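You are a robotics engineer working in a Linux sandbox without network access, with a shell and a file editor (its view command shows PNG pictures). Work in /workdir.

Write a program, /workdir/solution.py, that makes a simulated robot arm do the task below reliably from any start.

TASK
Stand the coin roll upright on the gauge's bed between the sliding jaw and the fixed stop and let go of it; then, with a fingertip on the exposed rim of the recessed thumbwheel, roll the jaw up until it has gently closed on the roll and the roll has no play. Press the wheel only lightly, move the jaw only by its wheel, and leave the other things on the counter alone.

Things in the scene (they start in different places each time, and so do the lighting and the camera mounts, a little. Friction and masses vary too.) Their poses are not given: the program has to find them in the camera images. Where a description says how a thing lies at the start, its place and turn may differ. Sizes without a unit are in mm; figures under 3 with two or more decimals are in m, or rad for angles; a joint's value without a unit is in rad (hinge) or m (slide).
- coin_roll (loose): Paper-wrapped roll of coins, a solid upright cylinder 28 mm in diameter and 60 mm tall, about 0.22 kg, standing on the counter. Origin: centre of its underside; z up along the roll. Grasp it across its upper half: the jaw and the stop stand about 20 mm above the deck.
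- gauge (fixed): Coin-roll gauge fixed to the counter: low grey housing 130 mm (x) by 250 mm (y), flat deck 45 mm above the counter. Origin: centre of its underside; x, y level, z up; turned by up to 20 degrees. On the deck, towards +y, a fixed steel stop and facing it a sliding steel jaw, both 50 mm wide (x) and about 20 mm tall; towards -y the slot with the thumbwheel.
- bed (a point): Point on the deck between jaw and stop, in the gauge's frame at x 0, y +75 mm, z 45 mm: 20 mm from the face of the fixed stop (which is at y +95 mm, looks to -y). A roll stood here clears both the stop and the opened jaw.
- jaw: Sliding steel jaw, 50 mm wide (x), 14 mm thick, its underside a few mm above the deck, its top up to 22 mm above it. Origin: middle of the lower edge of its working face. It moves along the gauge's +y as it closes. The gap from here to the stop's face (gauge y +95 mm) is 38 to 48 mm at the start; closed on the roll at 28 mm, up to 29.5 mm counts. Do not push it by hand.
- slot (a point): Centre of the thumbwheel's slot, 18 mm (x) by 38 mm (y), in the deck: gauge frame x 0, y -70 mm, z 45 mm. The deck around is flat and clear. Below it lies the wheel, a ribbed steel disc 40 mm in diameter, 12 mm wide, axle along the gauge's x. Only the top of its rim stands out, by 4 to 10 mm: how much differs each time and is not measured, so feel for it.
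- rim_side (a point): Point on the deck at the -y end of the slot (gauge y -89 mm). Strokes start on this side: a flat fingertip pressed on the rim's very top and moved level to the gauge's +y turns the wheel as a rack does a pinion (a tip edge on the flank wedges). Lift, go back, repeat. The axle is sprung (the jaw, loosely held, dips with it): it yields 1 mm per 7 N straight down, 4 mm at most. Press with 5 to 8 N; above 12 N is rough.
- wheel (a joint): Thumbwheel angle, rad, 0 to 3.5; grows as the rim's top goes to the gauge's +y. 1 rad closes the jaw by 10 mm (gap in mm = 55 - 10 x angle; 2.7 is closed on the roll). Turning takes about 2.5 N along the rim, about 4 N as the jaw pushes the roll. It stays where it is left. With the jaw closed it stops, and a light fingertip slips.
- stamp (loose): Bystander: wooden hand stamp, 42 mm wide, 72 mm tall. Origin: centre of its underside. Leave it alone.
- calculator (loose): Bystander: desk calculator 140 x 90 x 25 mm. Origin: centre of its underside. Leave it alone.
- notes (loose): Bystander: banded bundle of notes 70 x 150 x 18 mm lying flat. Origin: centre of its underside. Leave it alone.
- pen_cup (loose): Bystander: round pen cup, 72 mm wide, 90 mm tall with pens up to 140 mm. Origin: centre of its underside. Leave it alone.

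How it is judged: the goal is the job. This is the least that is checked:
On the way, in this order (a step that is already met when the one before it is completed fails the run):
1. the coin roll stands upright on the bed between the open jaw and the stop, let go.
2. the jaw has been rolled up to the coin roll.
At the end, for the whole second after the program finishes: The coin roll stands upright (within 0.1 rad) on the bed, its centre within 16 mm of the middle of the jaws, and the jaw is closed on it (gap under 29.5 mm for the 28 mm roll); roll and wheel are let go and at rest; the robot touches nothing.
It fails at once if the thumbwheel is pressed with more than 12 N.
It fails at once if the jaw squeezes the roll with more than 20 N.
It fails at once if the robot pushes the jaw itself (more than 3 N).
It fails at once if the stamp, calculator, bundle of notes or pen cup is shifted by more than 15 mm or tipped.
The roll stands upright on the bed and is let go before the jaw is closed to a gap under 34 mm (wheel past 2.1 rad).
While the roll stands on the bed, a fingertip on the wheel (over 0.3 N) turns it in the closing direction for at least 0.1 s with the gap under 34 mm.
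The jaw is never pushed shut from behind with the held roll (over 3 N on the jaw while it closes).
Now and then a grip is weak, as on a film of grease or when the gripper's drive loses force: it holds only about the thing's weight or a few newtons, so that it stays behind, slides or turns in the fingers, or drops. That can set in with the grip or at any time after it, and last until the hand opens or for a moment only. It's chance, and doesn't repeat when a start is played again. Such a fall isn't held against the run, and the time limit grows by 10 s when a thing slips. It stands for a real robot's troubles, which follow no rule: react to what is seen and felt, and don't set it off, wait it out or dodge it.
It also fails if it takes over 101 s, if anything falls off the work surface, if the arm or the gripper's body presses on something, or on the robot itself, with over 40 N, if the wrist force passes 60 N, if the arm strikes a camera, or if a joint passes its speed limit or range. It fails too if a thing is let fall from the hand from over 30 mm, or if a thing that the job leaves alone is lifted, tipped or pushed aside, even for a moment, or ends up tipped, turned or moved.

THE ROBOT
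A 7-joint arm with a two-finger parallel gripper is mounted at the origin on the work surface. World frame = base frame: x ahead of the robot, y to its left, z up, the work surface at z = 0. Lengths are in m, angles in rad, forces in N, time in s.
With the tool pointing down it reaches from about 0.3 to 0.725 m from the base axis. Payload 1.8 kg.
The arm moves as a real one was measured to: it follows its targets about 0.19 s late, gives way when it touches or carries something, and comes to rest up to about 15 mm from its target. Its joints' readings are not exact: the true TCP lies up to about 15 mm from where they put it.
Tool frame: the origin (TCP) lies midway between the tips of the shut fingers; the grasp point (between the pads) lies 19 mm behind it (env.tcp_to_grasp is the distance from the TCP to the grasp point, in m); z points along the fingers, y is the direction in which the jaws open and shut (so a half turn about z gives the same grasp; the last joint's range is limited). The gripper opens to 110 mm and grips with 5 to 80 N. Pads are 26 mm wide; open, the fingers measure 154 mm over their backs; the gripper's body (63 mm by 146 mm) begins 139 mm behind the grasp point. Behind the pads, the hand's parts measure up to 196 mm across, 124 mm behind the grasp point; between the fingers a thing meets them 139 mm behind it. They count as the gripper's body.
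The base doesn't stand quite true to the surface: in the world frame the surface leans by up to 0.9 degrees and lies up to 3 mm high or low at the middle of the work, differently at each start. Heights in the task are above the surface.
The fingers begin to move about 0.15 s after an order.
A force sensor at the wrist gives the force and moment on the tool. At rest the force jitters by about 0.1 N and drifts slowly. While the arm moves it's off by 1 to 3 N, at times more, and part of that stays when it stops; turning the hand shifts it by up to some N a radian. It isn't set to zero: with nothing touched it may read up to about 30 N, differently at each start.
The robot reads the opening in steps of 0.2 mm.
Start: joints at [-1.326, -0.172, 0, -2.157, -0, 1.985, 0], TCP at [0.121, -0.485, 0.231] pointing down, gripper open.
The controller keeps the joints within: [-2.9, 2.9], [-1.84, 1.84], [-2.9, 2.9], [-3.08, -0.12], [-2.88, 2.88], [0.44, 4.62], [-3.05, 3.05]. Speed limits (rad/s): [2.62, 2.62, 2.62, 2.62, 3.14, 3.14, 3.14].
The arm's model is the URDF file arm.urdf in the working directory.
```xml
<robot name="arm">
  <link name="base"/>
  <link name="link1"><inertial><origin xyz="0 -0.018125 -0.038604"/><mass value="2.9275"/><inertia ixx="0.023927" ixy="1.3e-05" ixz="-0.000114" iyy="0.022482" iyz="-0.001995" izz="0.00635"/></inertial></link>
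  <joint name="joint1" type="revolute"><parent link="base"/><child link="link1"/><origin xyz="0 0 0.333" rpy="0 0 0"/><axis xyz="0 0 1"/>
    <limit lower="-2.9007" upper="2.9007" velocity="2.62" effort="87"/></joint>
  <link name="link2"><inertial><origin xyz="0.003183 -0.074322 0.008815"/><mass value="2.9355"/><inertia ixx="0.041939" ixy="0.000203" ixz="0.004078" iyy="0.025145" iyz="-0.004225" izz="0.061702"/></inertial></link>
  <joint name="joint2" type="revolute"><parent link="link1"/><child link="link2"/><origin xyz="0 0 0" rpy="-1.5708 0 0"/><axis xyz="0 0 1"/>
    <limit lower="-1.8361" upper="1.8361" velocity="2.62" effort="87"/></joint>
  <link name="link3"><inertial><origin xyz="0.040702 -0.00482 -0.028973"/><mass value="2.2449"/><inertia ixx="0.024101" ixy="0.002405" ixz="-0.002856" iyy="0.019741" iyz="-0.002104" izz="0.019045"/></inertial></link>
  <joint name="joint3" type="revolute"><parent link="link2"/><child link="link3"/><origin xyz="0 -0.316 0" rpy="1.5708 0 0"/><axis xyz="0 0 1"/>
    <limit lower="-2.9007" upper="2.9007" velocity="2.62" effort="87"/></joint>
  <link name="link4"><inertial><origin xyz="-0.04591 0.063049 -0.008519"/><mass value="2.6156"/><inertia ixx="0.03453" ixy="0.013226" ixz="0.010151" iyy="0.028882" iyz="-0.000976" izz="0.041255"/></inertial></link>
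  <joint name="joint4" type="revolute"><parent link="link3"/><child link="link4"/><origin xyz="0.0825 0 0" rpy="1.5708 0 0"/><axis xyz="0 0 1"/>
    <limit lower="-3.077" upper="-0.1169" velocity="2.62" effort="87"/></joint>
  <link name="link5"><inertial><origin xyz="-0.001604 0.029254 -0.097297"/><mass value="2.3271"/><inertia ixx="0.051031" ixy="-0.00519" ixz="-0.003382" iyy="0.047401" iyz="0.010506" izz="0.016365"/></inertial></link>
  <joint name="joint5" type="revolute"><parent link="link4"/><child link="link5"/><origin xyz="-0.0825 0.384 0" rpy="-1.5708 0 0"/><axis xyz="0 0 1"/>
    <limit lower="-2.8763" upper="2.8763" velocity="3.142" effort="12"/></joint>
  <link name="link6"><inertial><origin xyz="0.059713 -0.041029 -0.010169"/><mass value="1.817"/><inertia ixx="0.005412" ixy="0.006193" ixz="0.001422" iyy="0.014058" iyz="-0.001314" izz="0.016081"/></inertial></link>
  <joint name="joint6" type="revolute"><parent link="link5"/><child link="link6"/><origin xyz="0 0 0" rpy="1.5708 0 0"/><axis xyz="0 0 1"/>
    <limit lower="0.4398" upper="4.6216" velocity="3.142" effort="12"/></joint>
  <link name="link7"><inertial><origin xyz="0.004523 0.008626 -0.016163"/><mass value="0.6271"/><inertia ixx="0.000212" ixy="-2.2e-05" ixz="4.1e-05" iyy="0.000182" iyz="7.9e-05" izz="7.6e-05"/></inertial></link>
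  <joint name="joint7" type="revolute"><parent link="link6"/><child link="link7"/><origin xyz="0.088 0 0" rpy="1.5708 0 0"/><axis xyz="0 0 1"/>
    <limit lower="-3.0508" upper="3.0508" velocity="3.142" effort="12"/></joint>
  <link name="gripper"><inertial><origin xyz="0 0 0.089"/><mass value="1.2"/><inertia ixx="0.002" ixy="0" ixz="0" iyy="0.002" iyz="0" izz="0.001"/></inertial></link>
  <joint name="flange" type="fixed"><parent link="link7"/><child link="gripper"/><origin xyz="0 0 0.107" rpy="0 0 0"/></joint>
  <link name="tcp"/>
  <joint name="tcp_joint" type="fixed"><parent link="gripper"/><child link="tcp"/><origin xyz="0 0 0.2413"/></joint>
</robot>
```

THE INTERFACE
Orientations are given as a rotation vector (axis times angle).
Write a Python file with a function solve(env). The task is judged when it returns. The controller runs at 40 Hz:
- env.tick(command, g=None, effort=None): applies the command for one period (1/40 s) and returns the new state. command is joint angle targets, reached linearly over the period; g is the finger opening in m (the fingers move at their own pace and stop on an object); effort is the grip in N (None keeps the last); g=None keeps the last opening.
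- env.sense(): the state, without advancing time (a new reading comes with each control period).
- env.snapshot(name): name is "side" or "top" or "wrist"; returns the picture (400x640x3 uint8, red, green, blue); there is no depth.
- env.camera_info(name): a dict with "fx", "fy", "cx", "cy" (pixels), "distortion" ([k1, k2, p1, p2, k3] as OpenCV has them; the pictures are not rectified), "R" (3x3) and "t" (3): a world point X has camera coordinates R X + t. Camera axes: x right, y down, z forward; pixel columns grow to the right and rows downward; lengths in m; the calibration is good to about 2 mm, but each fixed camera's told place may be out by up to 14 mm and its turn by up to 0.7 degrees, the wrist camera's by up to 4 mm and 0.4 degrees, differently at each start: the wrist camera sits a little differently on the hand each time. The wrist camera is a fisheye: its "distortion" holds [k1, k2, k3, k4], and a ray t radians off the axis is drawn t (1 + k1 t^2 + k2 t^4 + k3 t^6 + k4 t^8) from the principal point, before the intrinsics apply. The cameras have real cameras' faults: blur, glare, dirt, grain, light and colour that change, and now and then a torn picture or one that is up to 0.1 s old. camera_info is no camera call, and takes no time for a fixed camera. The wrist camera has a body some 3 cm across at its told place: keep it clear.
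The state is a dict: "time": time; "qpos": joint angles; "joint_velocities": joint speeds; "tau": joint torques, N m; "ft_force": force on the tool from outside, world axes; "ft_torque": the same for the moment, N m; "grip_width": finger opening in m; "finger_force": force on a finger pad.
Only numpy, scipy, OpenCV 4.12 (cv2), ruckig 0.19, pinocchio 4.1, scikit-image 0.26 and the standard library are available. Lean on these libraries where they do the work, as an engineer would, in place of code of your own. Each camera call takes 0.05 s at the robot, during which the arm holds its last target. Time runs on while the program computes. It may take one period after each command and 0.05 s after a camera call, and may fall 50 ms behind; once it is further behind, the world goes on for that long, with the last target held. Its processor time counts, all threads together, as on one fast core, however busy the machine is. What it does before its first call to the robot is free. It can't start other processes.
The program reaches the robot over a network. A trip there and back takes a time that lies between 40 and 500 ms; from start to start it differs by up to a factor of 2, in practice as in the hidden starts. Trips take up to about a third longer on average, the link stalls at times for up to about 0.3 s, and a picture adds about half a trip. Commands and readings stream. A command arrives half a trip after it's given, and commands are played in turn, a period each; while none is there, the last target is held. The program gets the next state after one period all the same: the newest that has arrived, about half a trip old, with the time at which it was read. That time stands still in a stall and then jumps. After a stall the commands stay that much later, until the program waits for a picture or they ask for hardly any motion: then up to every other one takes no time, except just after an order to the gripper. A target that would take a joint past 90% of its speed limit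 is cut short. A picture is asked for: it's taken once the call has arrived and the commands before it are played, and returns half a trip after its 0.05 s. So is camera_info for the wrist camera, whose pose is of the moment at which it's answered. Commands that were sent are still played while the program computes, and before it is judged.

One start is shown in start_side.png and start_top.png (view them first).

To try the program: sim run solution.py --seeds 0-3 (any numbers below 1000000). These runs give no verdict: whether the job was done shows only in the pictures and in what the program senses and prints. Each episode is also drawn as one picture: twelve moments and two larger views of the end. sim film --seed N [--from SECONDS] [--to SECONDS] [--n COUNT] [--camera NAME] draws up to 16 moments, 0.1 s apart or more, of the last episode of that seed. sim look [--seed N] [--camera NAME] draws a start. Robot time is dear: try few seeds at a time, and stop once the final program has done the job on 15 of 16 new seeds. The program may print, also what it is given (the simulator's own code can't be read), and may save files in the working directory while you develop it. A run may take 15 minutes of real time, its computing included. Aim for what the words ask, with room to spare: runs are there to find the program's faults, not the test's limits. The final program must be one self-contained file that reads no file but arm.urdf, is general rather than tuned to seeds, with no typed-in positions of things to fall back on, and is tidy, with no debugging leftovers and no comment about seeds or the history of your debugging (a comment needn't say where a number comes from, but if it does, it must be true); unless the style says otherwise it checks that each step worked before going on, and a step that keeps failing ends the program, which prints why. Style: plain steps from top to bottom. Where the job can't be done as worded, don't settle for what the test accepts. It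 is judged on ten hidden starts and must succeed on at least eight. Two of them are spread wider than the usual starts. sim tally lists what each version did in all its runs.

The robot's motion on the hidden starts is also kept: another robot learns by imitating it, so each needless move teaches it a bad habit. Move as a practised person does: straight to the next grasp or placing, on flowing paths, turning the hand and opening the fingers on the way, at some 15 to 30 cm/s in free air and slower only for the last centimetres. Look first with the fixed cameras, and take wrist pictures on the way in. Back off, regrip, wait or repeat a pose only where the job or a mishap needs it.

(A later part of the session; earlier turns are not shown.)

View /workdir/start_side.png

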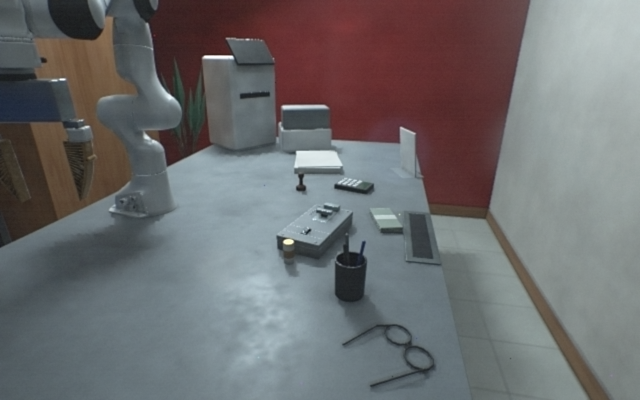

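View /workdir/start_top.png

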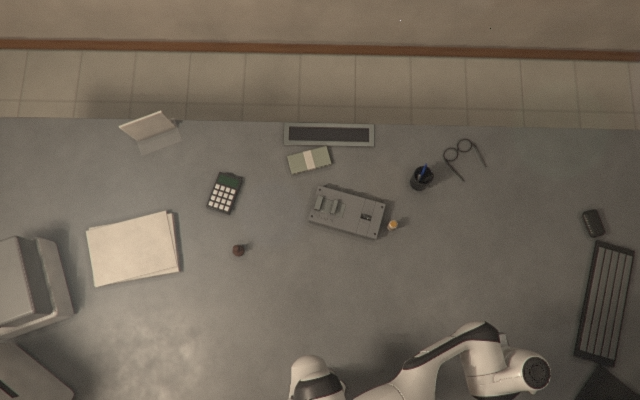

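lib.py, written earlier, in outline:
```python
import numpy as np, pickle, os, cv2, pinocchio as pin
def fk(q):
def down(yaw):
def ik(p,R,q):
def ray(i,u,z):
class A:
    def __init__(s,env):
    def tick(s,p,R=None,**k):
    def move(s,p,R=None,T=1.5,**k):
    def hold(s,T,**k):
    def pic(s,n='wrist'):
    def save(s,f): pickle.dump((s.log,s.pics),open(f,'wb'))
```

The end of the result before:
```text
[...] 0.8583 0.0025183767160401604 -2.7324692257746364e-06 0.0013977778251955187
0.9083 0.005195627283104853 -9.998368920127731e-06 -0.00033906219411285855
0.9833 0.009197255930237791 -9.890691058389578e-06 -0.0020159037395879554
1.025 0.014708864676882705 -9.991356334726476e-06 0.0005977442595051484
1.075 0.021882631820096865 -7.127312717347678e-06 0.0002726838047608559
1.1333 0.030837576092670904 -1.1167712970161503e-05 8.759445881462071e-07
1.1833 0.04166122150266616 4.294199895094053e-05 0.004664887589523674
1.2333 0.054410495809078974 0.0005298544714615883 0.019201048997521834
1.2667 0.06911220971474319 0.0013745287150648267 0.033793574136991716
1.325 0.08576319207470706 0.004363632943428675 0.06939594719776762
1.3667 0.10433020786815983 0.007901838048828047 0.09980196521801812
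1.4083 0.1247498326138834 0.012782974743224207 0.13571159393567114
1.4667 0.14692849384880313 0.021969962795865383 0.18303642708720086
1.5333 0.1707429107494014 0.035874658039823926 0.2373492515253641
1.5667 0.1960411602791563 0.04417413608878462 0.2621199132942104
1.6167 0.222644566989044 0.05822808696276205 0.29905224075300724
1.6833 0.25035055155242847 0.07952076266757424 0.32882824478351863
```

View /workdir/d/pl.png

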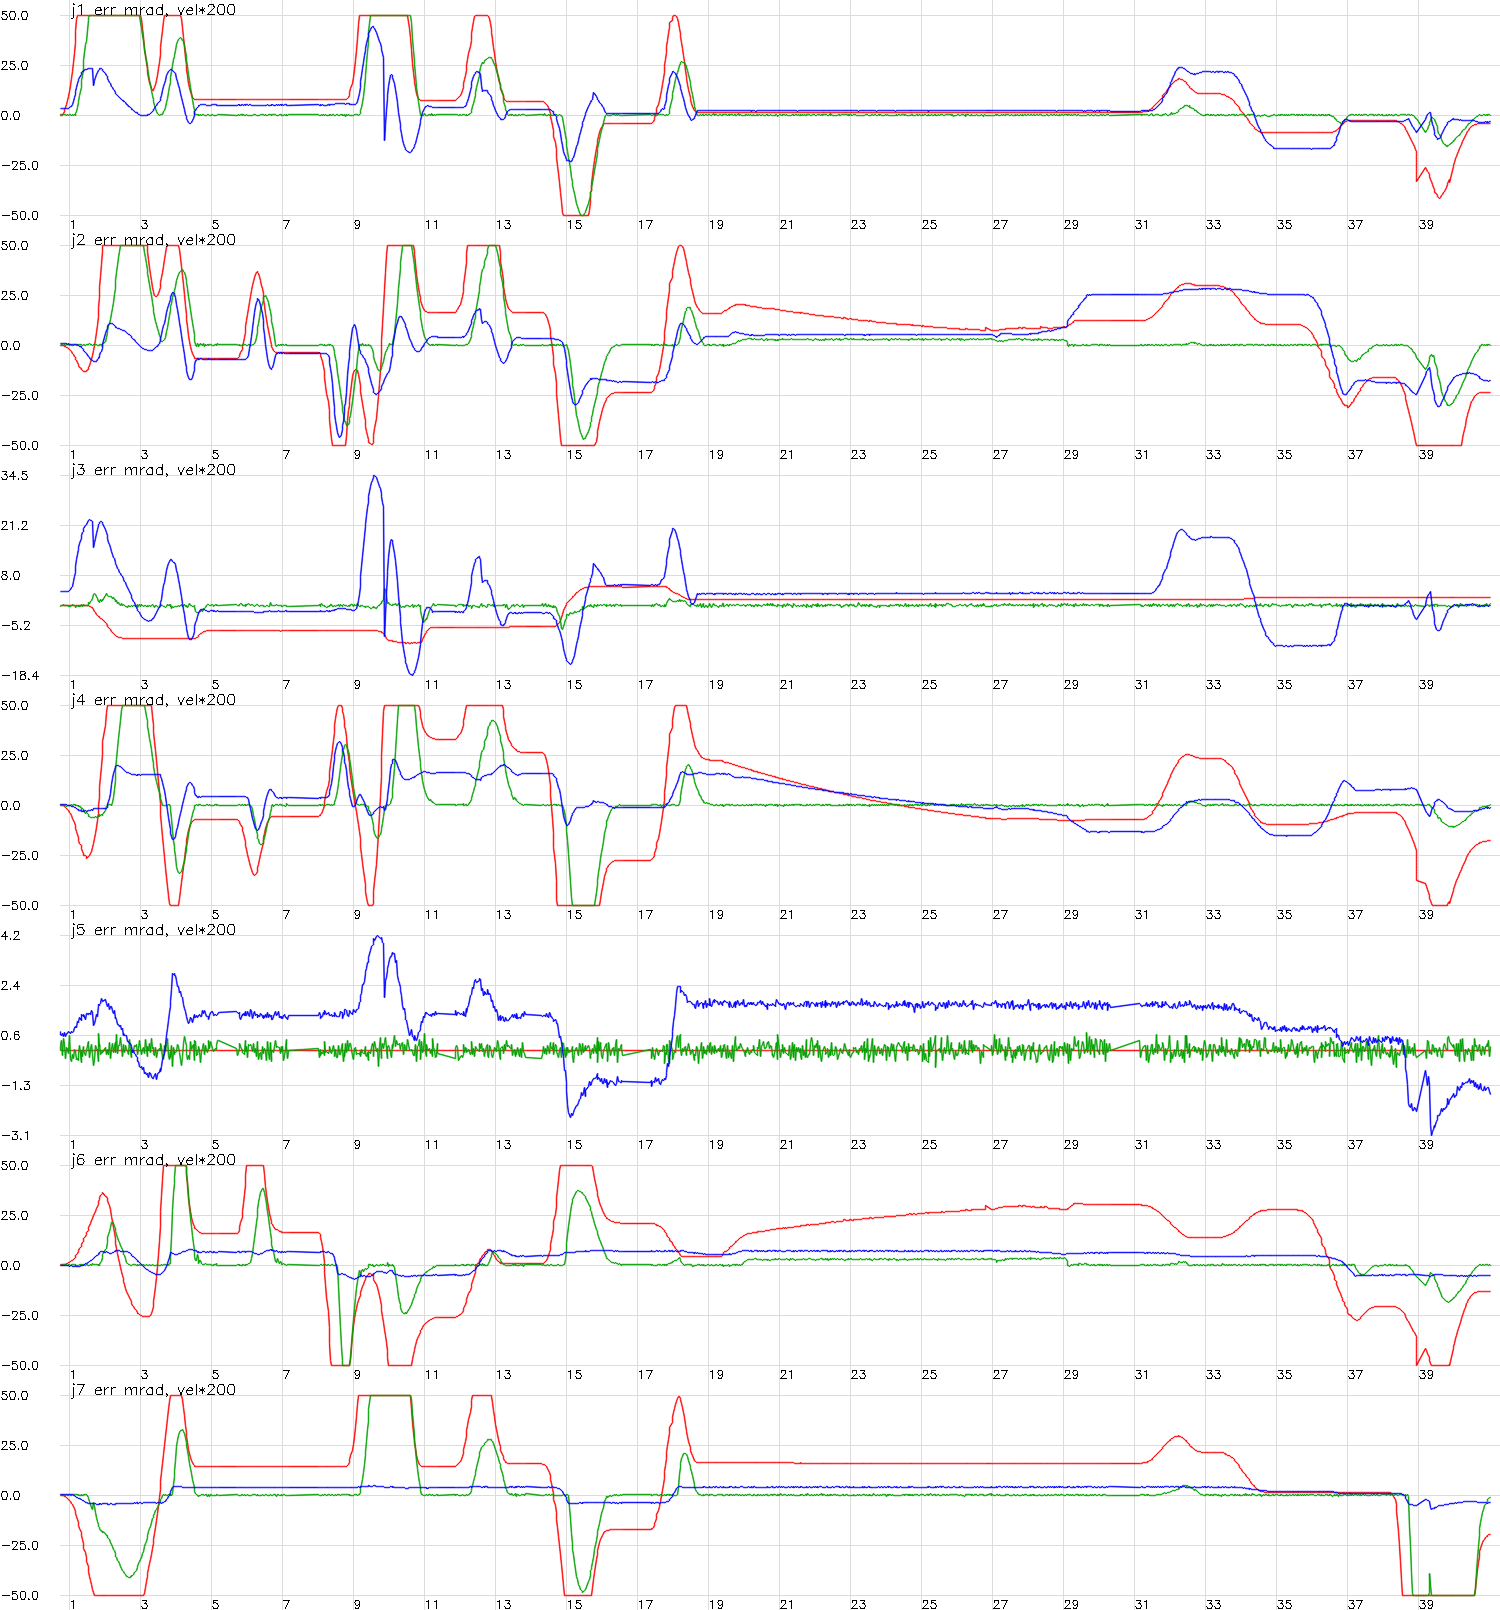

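```bash
cd /workdir; cat > a.py <<'E'
from lib import *
log,pics=pickle.load(open('d/p1.pkl','rb'))
t=np.array([l[3]['time'] for l in log]);qc=np.array([l[2] for l in log]);q=np.array([l[3]['qpos'] for l in log]);v=np.array([l[3]['joint_velocities'] for l in log]);tau=np.array([l[3]['tau'] for l in log])
g=np.array([pin.computeGeneralizedGravity(M,D,x).copy() for x in q])
rest=[k for k in range(15,len(t)) if np.abs(qc[k]-qc[k-14]).max()<1e-9]
for fr,off in(('gripper',0),('gripper',.1),('tcp',0)):
  def Jf(x):
    J=pin.computeFrameJacobian(M,D,x,M.getFrameId(fr),pin.LOCAL_WORLD_ALIGNED).copy();J[:3]-=pin.skew(fk(x)[:3,2]*off)@J[3:];return J
  for lag in(8,):
    Am=[];b=[]
    for k in rest:
        J=Jf(q[k]);e=qc[k]-q[k]
        Am.append(np.c_[np.diag(e),J[:3].T@J[:3]@e,J[3:].T@J[3:]@e,np.eye(7),-J[2]]);b.append(tau[k]-g[k])
    Am=np.vstack(Am);b=np.hstack(b);x=np.linalg.lstsq(Am,b,rcond=None)[0];print(fr,off,x,(Am@x-b).reshape(-1,7).std(0))
acc=np.gradient(cv2.GaussianBlur(v,(1,7),1.5),axis=0)*40
idn=np.array([pin.rnea(M,D,a,b,c).copy() for a,b,c in zip(q,v,acc)])
r=tau-idn
for j in range(7):
  s=(t<28)
  print(j,[ (np.round(np.median(r[m,j]),2),np.round(r[m,j].std(),2)) if m.any() else None for m in(s&(v[:,j]>.01)&(v[:,j]<.1),s&(v[:,j]<-.01)&(v[:,j]>-.1),s&(v[:,j]>.2),s&(v[:,j]<-.2))])
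E
python3 a.py
```

```text
gripper 0 [ 53.0868  28.8393  28.1882  22.0267 325.4022  25.05     7.04   386.5039  13.2871  -0.0531  -0.7878   0.0184   0.7439   0.0351   0.1286   0.0894   1.5742] [0.135  0.1495 0.0968 0.0936 0.0337 0.0189 0.0792]
gripper 0.1 [ 56.408   43.3923  29.9364  15.7219 564.4546  25.0659  11.5677 354.7332   7.9877  -0.0708   0.7348  -0.002   -0.3836   0.0347  -0.1304   0.0886  -0.8444] [0.1356 0.1568 0.1088 0.1691 0.0664 0.1509 0.0783]
tcp 0 [  62.9801   65.0843   37.5538   10.9606 1063.2636   22.4843   18.9533  282.1565   -0.6569   -0.0949    4.5465   -0.0139   -3.0959    0.052    -0.706
    0.0872   -6.8517] [0.1951 0.2492 0.1675 0.3543 0.1318 0.2846 0.0852]
0 [(np.float64(0.95), np.float64(0.23)), (np.float64(-0.59), np.float64(0.3)), (np.float64(1.2), np.float64(0.44)), (np.float64(-0.67), np.float64(0.12))]
1 [(np.float64(0.51), np.float64(0.09)), (np.float64(-1.85), np.float64(0.17)), (np.float64(0.5), np.float64(0.1)), (np.float64(-2.0), np.float64(0.11))]
2 [(np.float64(1.2), np.float64(0.35)), (np.float64(-0.29), np.float64(0.2)), None, None]
3 [(np.float64(1.6), np.float64(0.08)), (np.float64(-0.18), np.float64(0.12)), (np.float64(1.6), np.float64(0.08)), (np.float64(-0.18), np.float64(0.09))]
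4 [None, None, None, None]
5 [(np.float64(0.7), np.float64(0.02)), (np.float64(-0.5), np.float64(0.03)), (np.float64(0.63), np.float64(0.02)), (np.float64(-0.51), np.float64(0.03))]
6 [(np.float64(0.39), np.float64(0.02)), (np.float64(-0.4), np.float64(0.03)), (np.float64(0.39), np.float64(0.04)), (np.float64(-0.4), np.float64(0.02))]
```

```bash
cd /workdir; cat > a.py <<'E'
from lib import *
log,pics=pickle.load(open('d/p1.pkl','rb'))
t=np.array([l[3]['time'] for l in log]);qc=np.array([l[2] for l in log]);q=np.array([l[3]['qpos'] for l in log]);v=np.array([l[3]['joint_velocities'] for l in log]);tau=np.array([l[3]['tau'] for l in log])
g=np.array([pin.computeGeneralizedGravity(M,D,x).copy() for x in q])
acc=np.gradient(cv2.GaussianBlur(v,(1,7),1.5),axis=0)*40
idn=np.array([pin.rnea(M,D,a,b,c).copy() for a,b,c in zip(q,v,acc)])-g
Js=[pin.computeFrameJacobian(M,D,x,M.getFrameId('gripper'),pin.LOCAL_WORLD_ALIGNED).copy() for x in q]
rest=[k for k in range(15,len(t)) if np.abs(qc[k]-qc[k-14]).max()<1e-9]
Kq=np.diag([40,30,50,25,35,25,10.]);Kx=np.diag([400]*3+[15]*3);Dq=np.diag([4,6,5,5,3,2,1.]);Dx=np.diag([37]*3+[2]*3)
r=np.array([(Kq+Js[k].T@Kx@Js[k])@(qc[k]-q[k])-(tau-g)[k] for k in rest]);print(r.mean(0),r.std(0))
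for lag in range(5,14):
  ks=[k for k in range(20,1000) if t[k]-t[k-20]<.6]
  r=np.array([(Kq+Js[k].T@Kx@Js[k])@(qc[k-lag]-q[k])-(Dq+Js[k].T@Dx@Js[k])@v[k]-(tau-g)[k] for k in ks]);print(lag,r.std(0))
# best lag per sample
out=[];L=[]
for k in range(30,len(t)):
  K=Kq+Js[k].T@Kx@Js[k];ls=np.arange(3,25,.1);c=np.array([np.interp(k-ls,np.arange(len(t)),qc[:,j]) for j in range(7)]).T
  u=(c-q[k])@K-(Dq+Js[k].T@Dx@Js[k])@v[k];e=u-(tau-g)[k]-np.array([0,.7,0,-.7,0,-.1,0]);b=np.argmin((e**2).sum(1));out.append(u[b]-idn[k]);L.append(ls[b])
out=np.array(out);vv=v[30:];tt=t[30:]
for j in range(7):print(j,[np.round(np.median(out[m&(tt<28),j]),2) for m in(vv[:,j]>.01,vv[:,j]<-.01)])
print(np.round(L[::6],1)[:90])
def proj(i,X,fish):
    c=X@i['R'].T+i['t'];r=np.hypot(c[...,0],c[...,1]);k=i['distortion']
    th=np.arctan2(r,c[...,2]) if fish else r/c[...,2]
    d=th*(1+k[0]*th**2+k[1]*th**4+(k[2]*th**6+k[3]*th**8 if fish else 0))/r
    return np.stack([c[...,0]*d*i['fx']+i['cx'],c[...,1]*d*i['fy']+i['cy']],-1).astype(np.float32)
xs,ys=np.meshgrid(np.arange(.7,.43,-.0005),np.arange(.22,-.12,-.0005),indexing='ij');X=np.stack([xs,ys,xs*0+.045],-1)
ims=[cv2.remap(pics[k][1],proj(pics[k][2],X,k>0),None,cv2.INTER_CUBIC)[...,::-1] for k in(0,5,7,11)]
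cv2.imwrite('d/m.png',np.clip(np.vstack([np.hstack(ims[:2]),np.hstack(ims[2:])])*1.7,0,255).astype(np.uint8))
E
python3 a.py
```

View /workdir/d/m.png

```text
[ 0.0201 -0.2185 -0.0443 -0.0329 -0.0266  0.0222 -0.0577] [0.1627 0.1552 0.1447 0.1258 0.0412 0.0255 0.104 ]
5 [4.384  1.1793 3.1043 1.2016 0.2028 0.1575 0.4532]
6 [3.6242 0.9785 2.5292 1.0032 0.1652 0.1356 0.376 ]
7 [2.866  0.7733 1.956  0.8027 0.1278 0.1141 0.2991]
8 [2.1147 0.5669 1.3904 0.6023 0.0912 0.0934 0.2229]
9 [1.386  0.3677 0.8514 0.4073 0.0568 0.0744 0.1486]
10 [0.7549 0.2146 0.4539 0.2392 0.0329 0.0589 0.0824]
11 [0.6521 0.2427 0.6167 0.198  0.0435 0.0506 0.0617]
12 [1.2209 0.4211 1.1178 0.3365 0.0751 0.0529 0.1146]
13 [1.9407 0.6347 1.6775 0.5288 0.111  0.0646 0.1865]
0 [np.float64(1.36), np.float64(-0.79)]
1 [np.float64(0.76), np.float64(-2.16)]
2 [np.float64(0.71), np.float64(-0.38)]
3 [np.float64(1.67), np.float64(-0.42)]
4 [np.float64(nan), np.float64(nan)]
5 [np.float64(0.75), np.float64(-0.53)]
6 [np.float64(0.41), np.float64(-0.48)]
[ 9.9 10.1 10.1 11.8 10.2 10.2 10.2 11.  10.3 10.6 10.5  9.9  9.1  3.   7.8  9.2  9.9  9.9  9.7  3.   3.   3.   3.   3.   3.   3.   3.   6.2  8.8  9.1  8.1
  3.   3.   3.   3.   3.   7.  13.  10.6 10.1 10.9 12.8 17.3  8.7  9.8  9.5  9.6  9.9 10.7 11.7 10.7 10.9 12.6 11.6 14.8 19.1 24.9  3.   3.   3.   7.7  8.5
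 10.4 10.3 10.  10.3  9.4  3.   3.   3.   3.   3.   3.   6.5  9.6  9.8 11.3 11.4 10.1 10.5 10.2 11.8 10.2  3.   3.   3.   3.   3.   7.  11.3]
numpy/_core/fromnumeric.py:3860: RuntimeWarning: Mean of empty slice.
  return _methods._mean(a, axis=axis, dtype=dtype,
numpy/_core/_methods.py:144: RuntimeWarning: invalid value encountered in scalar divide
  ret = ret.dtype.type(ret / rcount)
```

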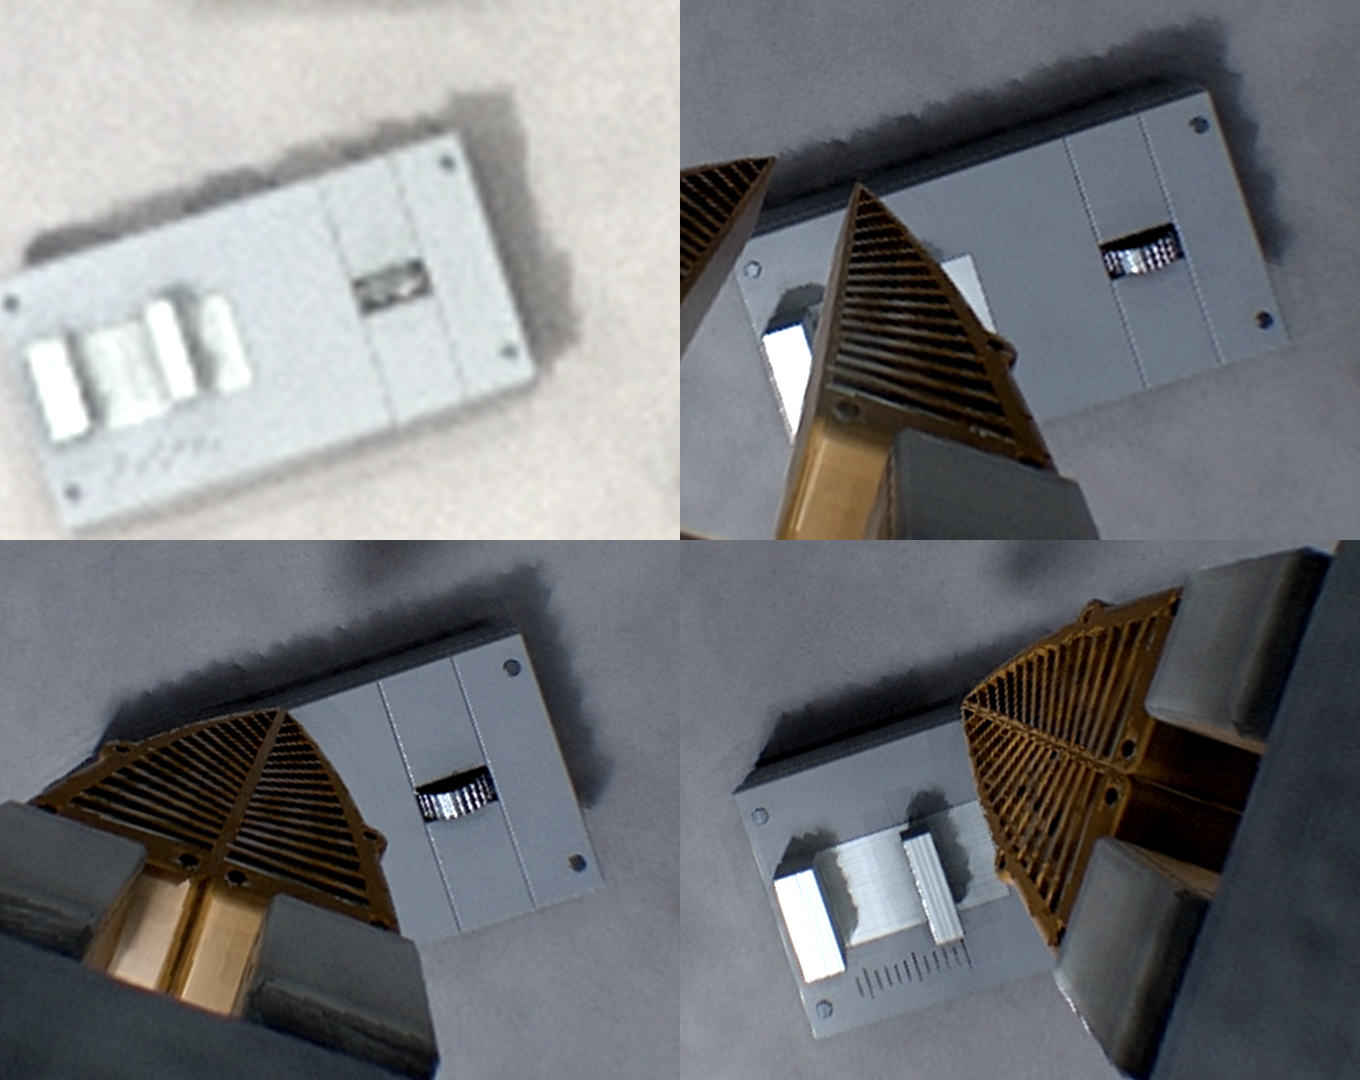

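```bash
cd /workdir; cat > p_core.py <<'E'
"""Stand a coin roll on the gauge's bed and close the jaw on it with the thumbwheel."""
import cv2
import numpy as np
import pinocchio as pin
from scipy.interpolate import BSpline
from scipy.optimize import least_squares

cv2.setNumThreads(1)

DT = 1 / 40
UP = np.array([0.0, 0.0, 1.0])

# The things (m). Gauge points are in a frame at the middle of the deck's top.
ROLL_RADIUS, ROLL_HEIGHT, ROLL_WEIGHT = 0.014, 0.060, 2.2
DECK_HEIGHT, DECK_HALF_X, DECK_HALF_Y = 0.045, 0.065, 0.125
STOP_Y, SLOT_Y, SLOT_HALF_X, SLOT_HALF_Y = 0.095, -0.070, 0.009, 0.019
SCREWS = [(x, y) for x in (-0.050, 0.050) for y in (-0.115, 0.115)]

# The arm's servo, fitted to logged motion: a spring and a damper in each joint and
# another at the flange, and dry friction that differs with the direction.
JOINT_SPRING = np.diag([40.0, 30, 50, 25, 35, 25, 10])
JOINT_DAMPER = np.diag([4.0, 6, 5, 5, 3, 2, 1])
FLANGE_SPRING = np.diag([400.0] * 3 + [15] * 3)
FLANGE_DAMPER = np.diag([37.0] * 3 + [2] * 3)
FRICTION_FORWARD = np.array([0.9, 0.6, 0.7, 1.5, 0.5, 0.65, 0.38])
FRICTION_BACKWARD = np.array([0.6, 1.8, 0.35, 0.25, 0.5, 0.48, 0.38])


class Failure(Exception):
    """A step that cannot be completed."""


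# ---------------------------------------------------------------- geometry

def pose(rotation, position):
    matrix = np.eye(4)
    matrix[:3, :3], matrix[:3, 3] = rotation, position
    return matrix


def apply(matrix, points):
    return np.asarray(points) @ matrix[:3, :3].T + matrix[:3, 3]


def turn(yaw):
    return pin.exp3(UP * yaw)


def hand_down(yaw):
    """The tool pointing down, its x axis (the camera's side) towards yaw."""
    return turn(yaw) @ np.diag([1.0, -1.0, -1.0])


def yaw_of(direction):
    return np.arctan2(direction[1], direction[0])


def ease(u):
    return u ** 3 * (10 - 15 * u + 6 * u * u)


# ---------------------------------------------------------------- the arm

class Arm:
    """Streams a tool pose to the arm, offsetting the servo's lag and friction."""

    def __init__(self, env):
        self.env = env
        self.model = pin.buildModelFromUrdf("arm.urdf")
        self.data = self.model.createData()
        self.tcp_frame = self.model.getFrameId("tcp")
        self.flange_frame = self.model.getFrameId("gripper")
        self.state = env.sense()
        self.q = np.array(self.state["qpos"])
        self.speed = np.zeros(7)
        self.slide = np.zeros(7)
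        self.forces = [np.array(self.state["ft_force"])]
        start = self.forward(self.q)
        self.position, self.rotation = start[:3, 3], start[:3, :3]
        self.push = np.zeros(3)
        self.opening = self.effort = None

    def forward(self, q):
        pin.framesForwardKinematics(self.model, self.data, np.asarray(q))
        return self.data.oMf[self.tcp_frame].homogeneous.copy()

    def jacobian(self, q, frame):
        return pin.computeFrameJacobian(self.model, self.data, q, frame, pin.LOCAL_WORLD_ALIGNED).copy()

    def inverse(self, position, rotation, q):
        """Newton steps from q, with the elbow kept in the arm's upright plane."""
        q, free = q.copy(), [0, 1, 3, 4, 5, 6]
        for _ in range(8):
            now = self.forward(q)
            error = np.r_[position - now[:3, 3], pin.log3(rotation @ now[:3, :3].T)]
            if np.abs(error).max() < 1e-7:
                break
            q[free] += np.linalg.solve(self.jacobian(q, self.tcp_frame)[:, free], error)
        outside = (q < self.model.lowerPositionLimit + 0.03) | (q > self.model.upperPositionLimit - 0.03)
        if np.abs(error).max() > 1e-4 or outside.any():
            raise Failure(f"the arm cannot reach {np.round(position, 3)}")
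        return q

    def measured(self):
        return self.forward(self.state["qpos"])

    def force(self, periods=4):
        return np.mean(self.forces[-periods:], axis=0)

    def step(self, position=None, rotation=None):
        """One period towards the given pose, with the tool pushing on the world by self.push."""
        if position is not None:
            self.position = np.array(position)
        if rotation is not None:
            self.rotation = rotation
        q = self.inverse(self.position, self.rotation, self.q)
        speed = (q - self.q) / DT
        acceleration = np.clip((speed - self.speed) / DT, -4, 4)
        self.q, self.speed = q, speed

        # Friction is offset in the direction of travel, or at rest in that of the remaining error.
        behind = np.clip((q - self.state["qpos"]) / 0.002, -1, 1)
        self.slide += 0.4 * (np.clip(speed / 0.004 + behind, -1, 1) - self.slide)
        friction = self.slide * np.where(self.slide > 0, FRICTION_FORWARD, FRICTION_BACKWARD)
        flange = self.jacobian(q, self.flange_frame)
        torque = (pin.crba(self.model, self.data, q) @ acceleration + friction
                  + (JOINT_DAMPER + flange.T @ FLANGE_DAMPER @ flange) @ speed
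                  + self.jacobian(q, self.tcp_frame)[:3].T @ self.push)
        lead = np.linalg.solve(JOINT_SPRING + flange.T @ FLANGE_SPRING @ flange, torque)
        self.state = self.env.tick(q + lead, g=self.opening, effort=self.effort)
        self.forces.append(np.array(self.state["ft_force"]))

    def hold(self, seconds):
        for _ in range(round(seconds / DT)):
            self.step()

    def path(self, points, rotation=None, speed=0.22):
        """Poses, one a period, along a curve to the last point that rounds off the others."""
        control = np.array([self.position, *points])
        degree = min(2, len(points))
        knots = np.r_[[0] * degree, np.linspace(0, 1, len(control) - degree + 1), [1] * degree]
        curve = BSpline(knots, control, degree)(np.linspace(0, 1, 1500))
        along = np.r_[0, np.cumsum(np.linalg.norm(np.diff(curve, axis=0), axis=1))]
        first = self.rotation
        twist = pin.log3((first if rotation is None else rotation) @ first.T)
        duration = max(along[-1] / speed + 0.45, np.linalg.norm(twist) / 1.1)
        count = int(np.ceil(duration / DT))
        ramp = min(0.5, 0.6 / duration)
        u = (np.arange(count) + 0.5) / count
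        progress = np.cumsum(np.sin(np.pi / 2 * np.clip(np.minimum(u, 1 - u) / ramp, 0, 1)) ** 2)
        for share in progress / progress[-1]:
            position = np.array([np.interp(share * along[-1], along, axis) for axis in curve.T])
            yield position, pin.exp3(twist * share) @ first

    def move(self, *points, rotation=None, speed=0.22):
        for target in self.path(points, rotation, speed):
            self.step(*target)

E
cat > p_vis.py <<'E'

# ---------------------------------------------------------------- pictures

class View:
    """A picture and the camera that took it; placement takes camera to world coordinates."""

    def __init__(self, image, info, placement=None):
        self.image = image
        self.fisheye = len(info["distortion"]) == 4
        self.distortion = np.array(info["distortion"], float)
        self.focal = np.array([info["fx"], info["fy"]])
        self.centre = np.array([info["cx"], info["cy"]])
        self.placement = np.linalg.inv(pose(info["R"], info["t"])) if placement is None else placement
        self.eye = self.placement[:3, 3]
        self.shade = np.log(image.astype(np.float32).mean(axis=2) + 8)

    def project(self, points):
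        local = (points - self.eye) @ self.placement[:3, :3]
        radius = np.hypot(local[..., 0], local[..., 1]) + 1e-12
        if self.fisheye:
            off, terms = np.arctan2(radius, local[..., 2]), self.distortion
        else:
            off, terms = radius / local[..., 2], self.distortion[[0, 1, 4]]
        drawn = off * np.polyval(np.r_[terms[::-1], 1], off * off)
        return local[..., :2] * (drawn / radius)[..., None] * self.focal + self.centre

    def sample(self, layer, points):
        """The layer's values at a 2-D array of world points."""
        pixels = self.project(points).astype(np.float32)
        return cv2.remap(layer, pixels, None, cv2.INTER_LINEAR, borderMode=cv2.BORDER_REPLICATE)


def grid(xs, ys, z):
    x, y = np.meshgrid(xs, ys, indexing="ij")
    return np.stack([x, y, np.full_like(x, z)], axis=-1)


def blur(layer, sigma):
    return cv2.GaussianBlur(layer, (0, 0), sigma)


def search_gauge(view, centre, reach, yaws, cell):
    """The level pose near centre at which the deck's outline, slot and screws show best."""
    half = np.ceil((np.array(reach) + [0.085, 0.145]) / cell).astype(int)
    inner = np.ceil(np.array(reach) / cell).astype(int)
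    plane = grid(np.arange(-half[0], half[0] + 1) * cell, np.arange(-half[1], half[1] + 1) * cell, 0)
    level = pose(np.eye(3), centre)
    flat = blur(view.sample(view.shade, apply(level, plane)), 0.0015 / cell)

    def box(layer, size_x, size_y):
        return cv2.blur(layer, (int(size_y / cell) | 1, int(size_x / cell) | 1))

    def at(layer, x, y):
        i, j = half - inner + np.round(np.array([x, y]) / cell).astype(int)
        return layer[i:i + 2 * inner[0] + 1, j:j + 2 * inner[1] + 1]

    best_score, best = -np.inf, None
    for yaw in yaws:
        spin = cv2.getRotationMatrix2D((float(half[1]), float(half[0])), -np.degrees(yaw), 1)
        shade = cv2.warpAffine(flat, spin, flat.shape[::-1], borderMode=cv2.BORDER_REPLICATE)
        along_x, along_y = (np.clip(g * 0.004 / cell, -0.1, 0.1) for g in np.gradient(shade))
        sides = np.sqrt(np.abs(box(along_x, 0, 0.075)) * 10)
        ends = np.sqrt(np.abs(box(along_y, 0.055, 0)) * 10)
        dots = np.clip((box(shade, 0.02, 0.02) - box(shade, 0.007, 0.007)) * 10, -0.3, 1)
        slot = box(shade, 0.016, 0.036)
        around = np.min([at(slot, x, SLOT_Y) for x in (-0.022, 0.022)] + [at(slot, 0, SLOT_Y + 0.045)], axis=0)
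        score = (0.5 * sum(at(sides, s * DECK_HALF_X, y) for s in (-1, 1) for y in (-0.08, 0, 0.08))
                 + 0.5 * sum(at(ends, x, s * DECK_HALF_Y) for s in (-1, 1) for x in (-0.03, 0.03))
                 + 0.5 * sum(at(dots, x, y) for x, y in SCREWS)
                 + 3 * np.clip((around - at(slot, 0, SLOT_Y)) * 6, -1, 1))
        if score.max() > best_score:
            offset = (np.unravel_index(score.argmax(), score.shape) - inner) * cell
            best_score, best = score.max(), pose(turn(yaw), centre + turn(yaw) @ np.r_[offset, 0])
    return best, best_score


def orange(image):
    """How orange each pixel is, against the picture's overall tint."""
    colour = np.log(image.astype(np.float32) + 8)
    colour -= np.median(colour[::4, ::4] - colour[::4, ::4, 1:2], axis=(0, 1))
    return colour[..., 0] - colour[..., 2]


def spot_roll(view, centre, reach, cell):
    """The place near centre, and at its height, where a small, bright orange patch shows best."""
    plane = centre + grid(*(np.arange(-r, r, cell) for r in reach), 0)
    tint, shade = view.sample(orange(view.image), plane), view.sample(view.shade, plane)
    warm, bright = (blur(layer, 0.006 / cell) - blur(layer, 0.025 / cell) for layer in (tint, shade))
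    score = np.minimum(warm, 0.5 * warm + bright)
    return plane[np.unravel_index(score.argmax(), score.shape)], score.max()

E
cat > a.py <<'E'
exec(open('p_core.py').read()+open('p_vis.py').read())
import pickle,time
info=pickle.load(open('d/p0_0.pkl','rb'))['top_i'];out=[]
for f in [f'pics/look_{k}.png' for k in range(5,17)]+['start_top.png']*3:
    im=cv2.imread(f)[...,::-1].copy();v=View(im,info);t=time.time()
    G,s=search_gauge(v,np.array([.52,.03,.045]),(.22,.3),np.radians(np.arange(-30,31,2.5)),.003)
    r,s2=spot_roll(v,np.array([.5,0,.06]),(.27,.5),.003);print(G[:2,3].round(3),round(s,2),r.round(3),round(s2,2),round(time.time()-t,2))
    im=cv2.resize(im[100:320,180:500,::-1],None,fx=1.8,fy=1.8);P=lambda X:((v.project(np.array(X))-[180,100]+.5)*1.8).astype(np.int32)
    cv2.polylines(im,[P(apply(G,[[-.065,-.125,0],[.065,-.125,0],[.065,.125,0],[-.065,.125,0]]))],True,(0,0,255));cv2.circle(im,tuple(P(r)),12,(0,255,0));out.append(im)
cv2.imwrite('d/m.png',np.vstack([np.hstack(out[i:i+3]) for i in range(0,15,3)]))
E
python3 a.py
```

View /workdir/d/m.png

```text
[0.533 0.126] 9.24 [ 0.551 -0.275  0.06 ] 0.41 0.1
[ 0.565 -0.063] 8.47 [ 0.482 -0.341  0.06 ] 0.24 0.1
[ 0.551 -0.022] 8.96 [ 0.563 -0.239  0.06 ] 0.31 0.09
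[0.519 0.003] 8.39 [ 0.485 -0.29   0.06 ] 0.32 0.1
[0.62  0.011] 9.45 [ 0.443 -0.194  0.06 ] 0.36 0.09
[ 0.619 -0.014] 8.45 [ 0.38 -0.32  0.06] 0.33 0.09
[0.421 0.232] 8.42 [ 0.461 -0.23   0.06 ] 0.28 0.1
[ 0.669 -0.053] 7.83 [ 0.41  -0.371  0.06 ] 0.35 0.1
[0.561 0.071] 9.24 [ 0.449 -0.302  0.06 ] 0.41 0.09
[0.501 0.142] 7.5 [ 0.452 -0.368  0.06 ] 0.13 0.1
[0.471 0.031] 9.05 [ 0.428 -0.29   0.06 ] 0.46 0.09
[ 0.524 -0.016] 8.08 [ 0.548 -0.401  0.06 ] 0.31 0.06
[ 0.582 -0.062] 9.37 [ 0.53  -0.224  0.06 ] 0.46 0.08
[ 0.582 -0.062] 9.37 [ 0.53  -0.224  0.06 ] 0.46 0.08
[ 0.582 -0.062] 9.37 [ 0.53  -0.224  0.06 ] 0.46 0.09
```

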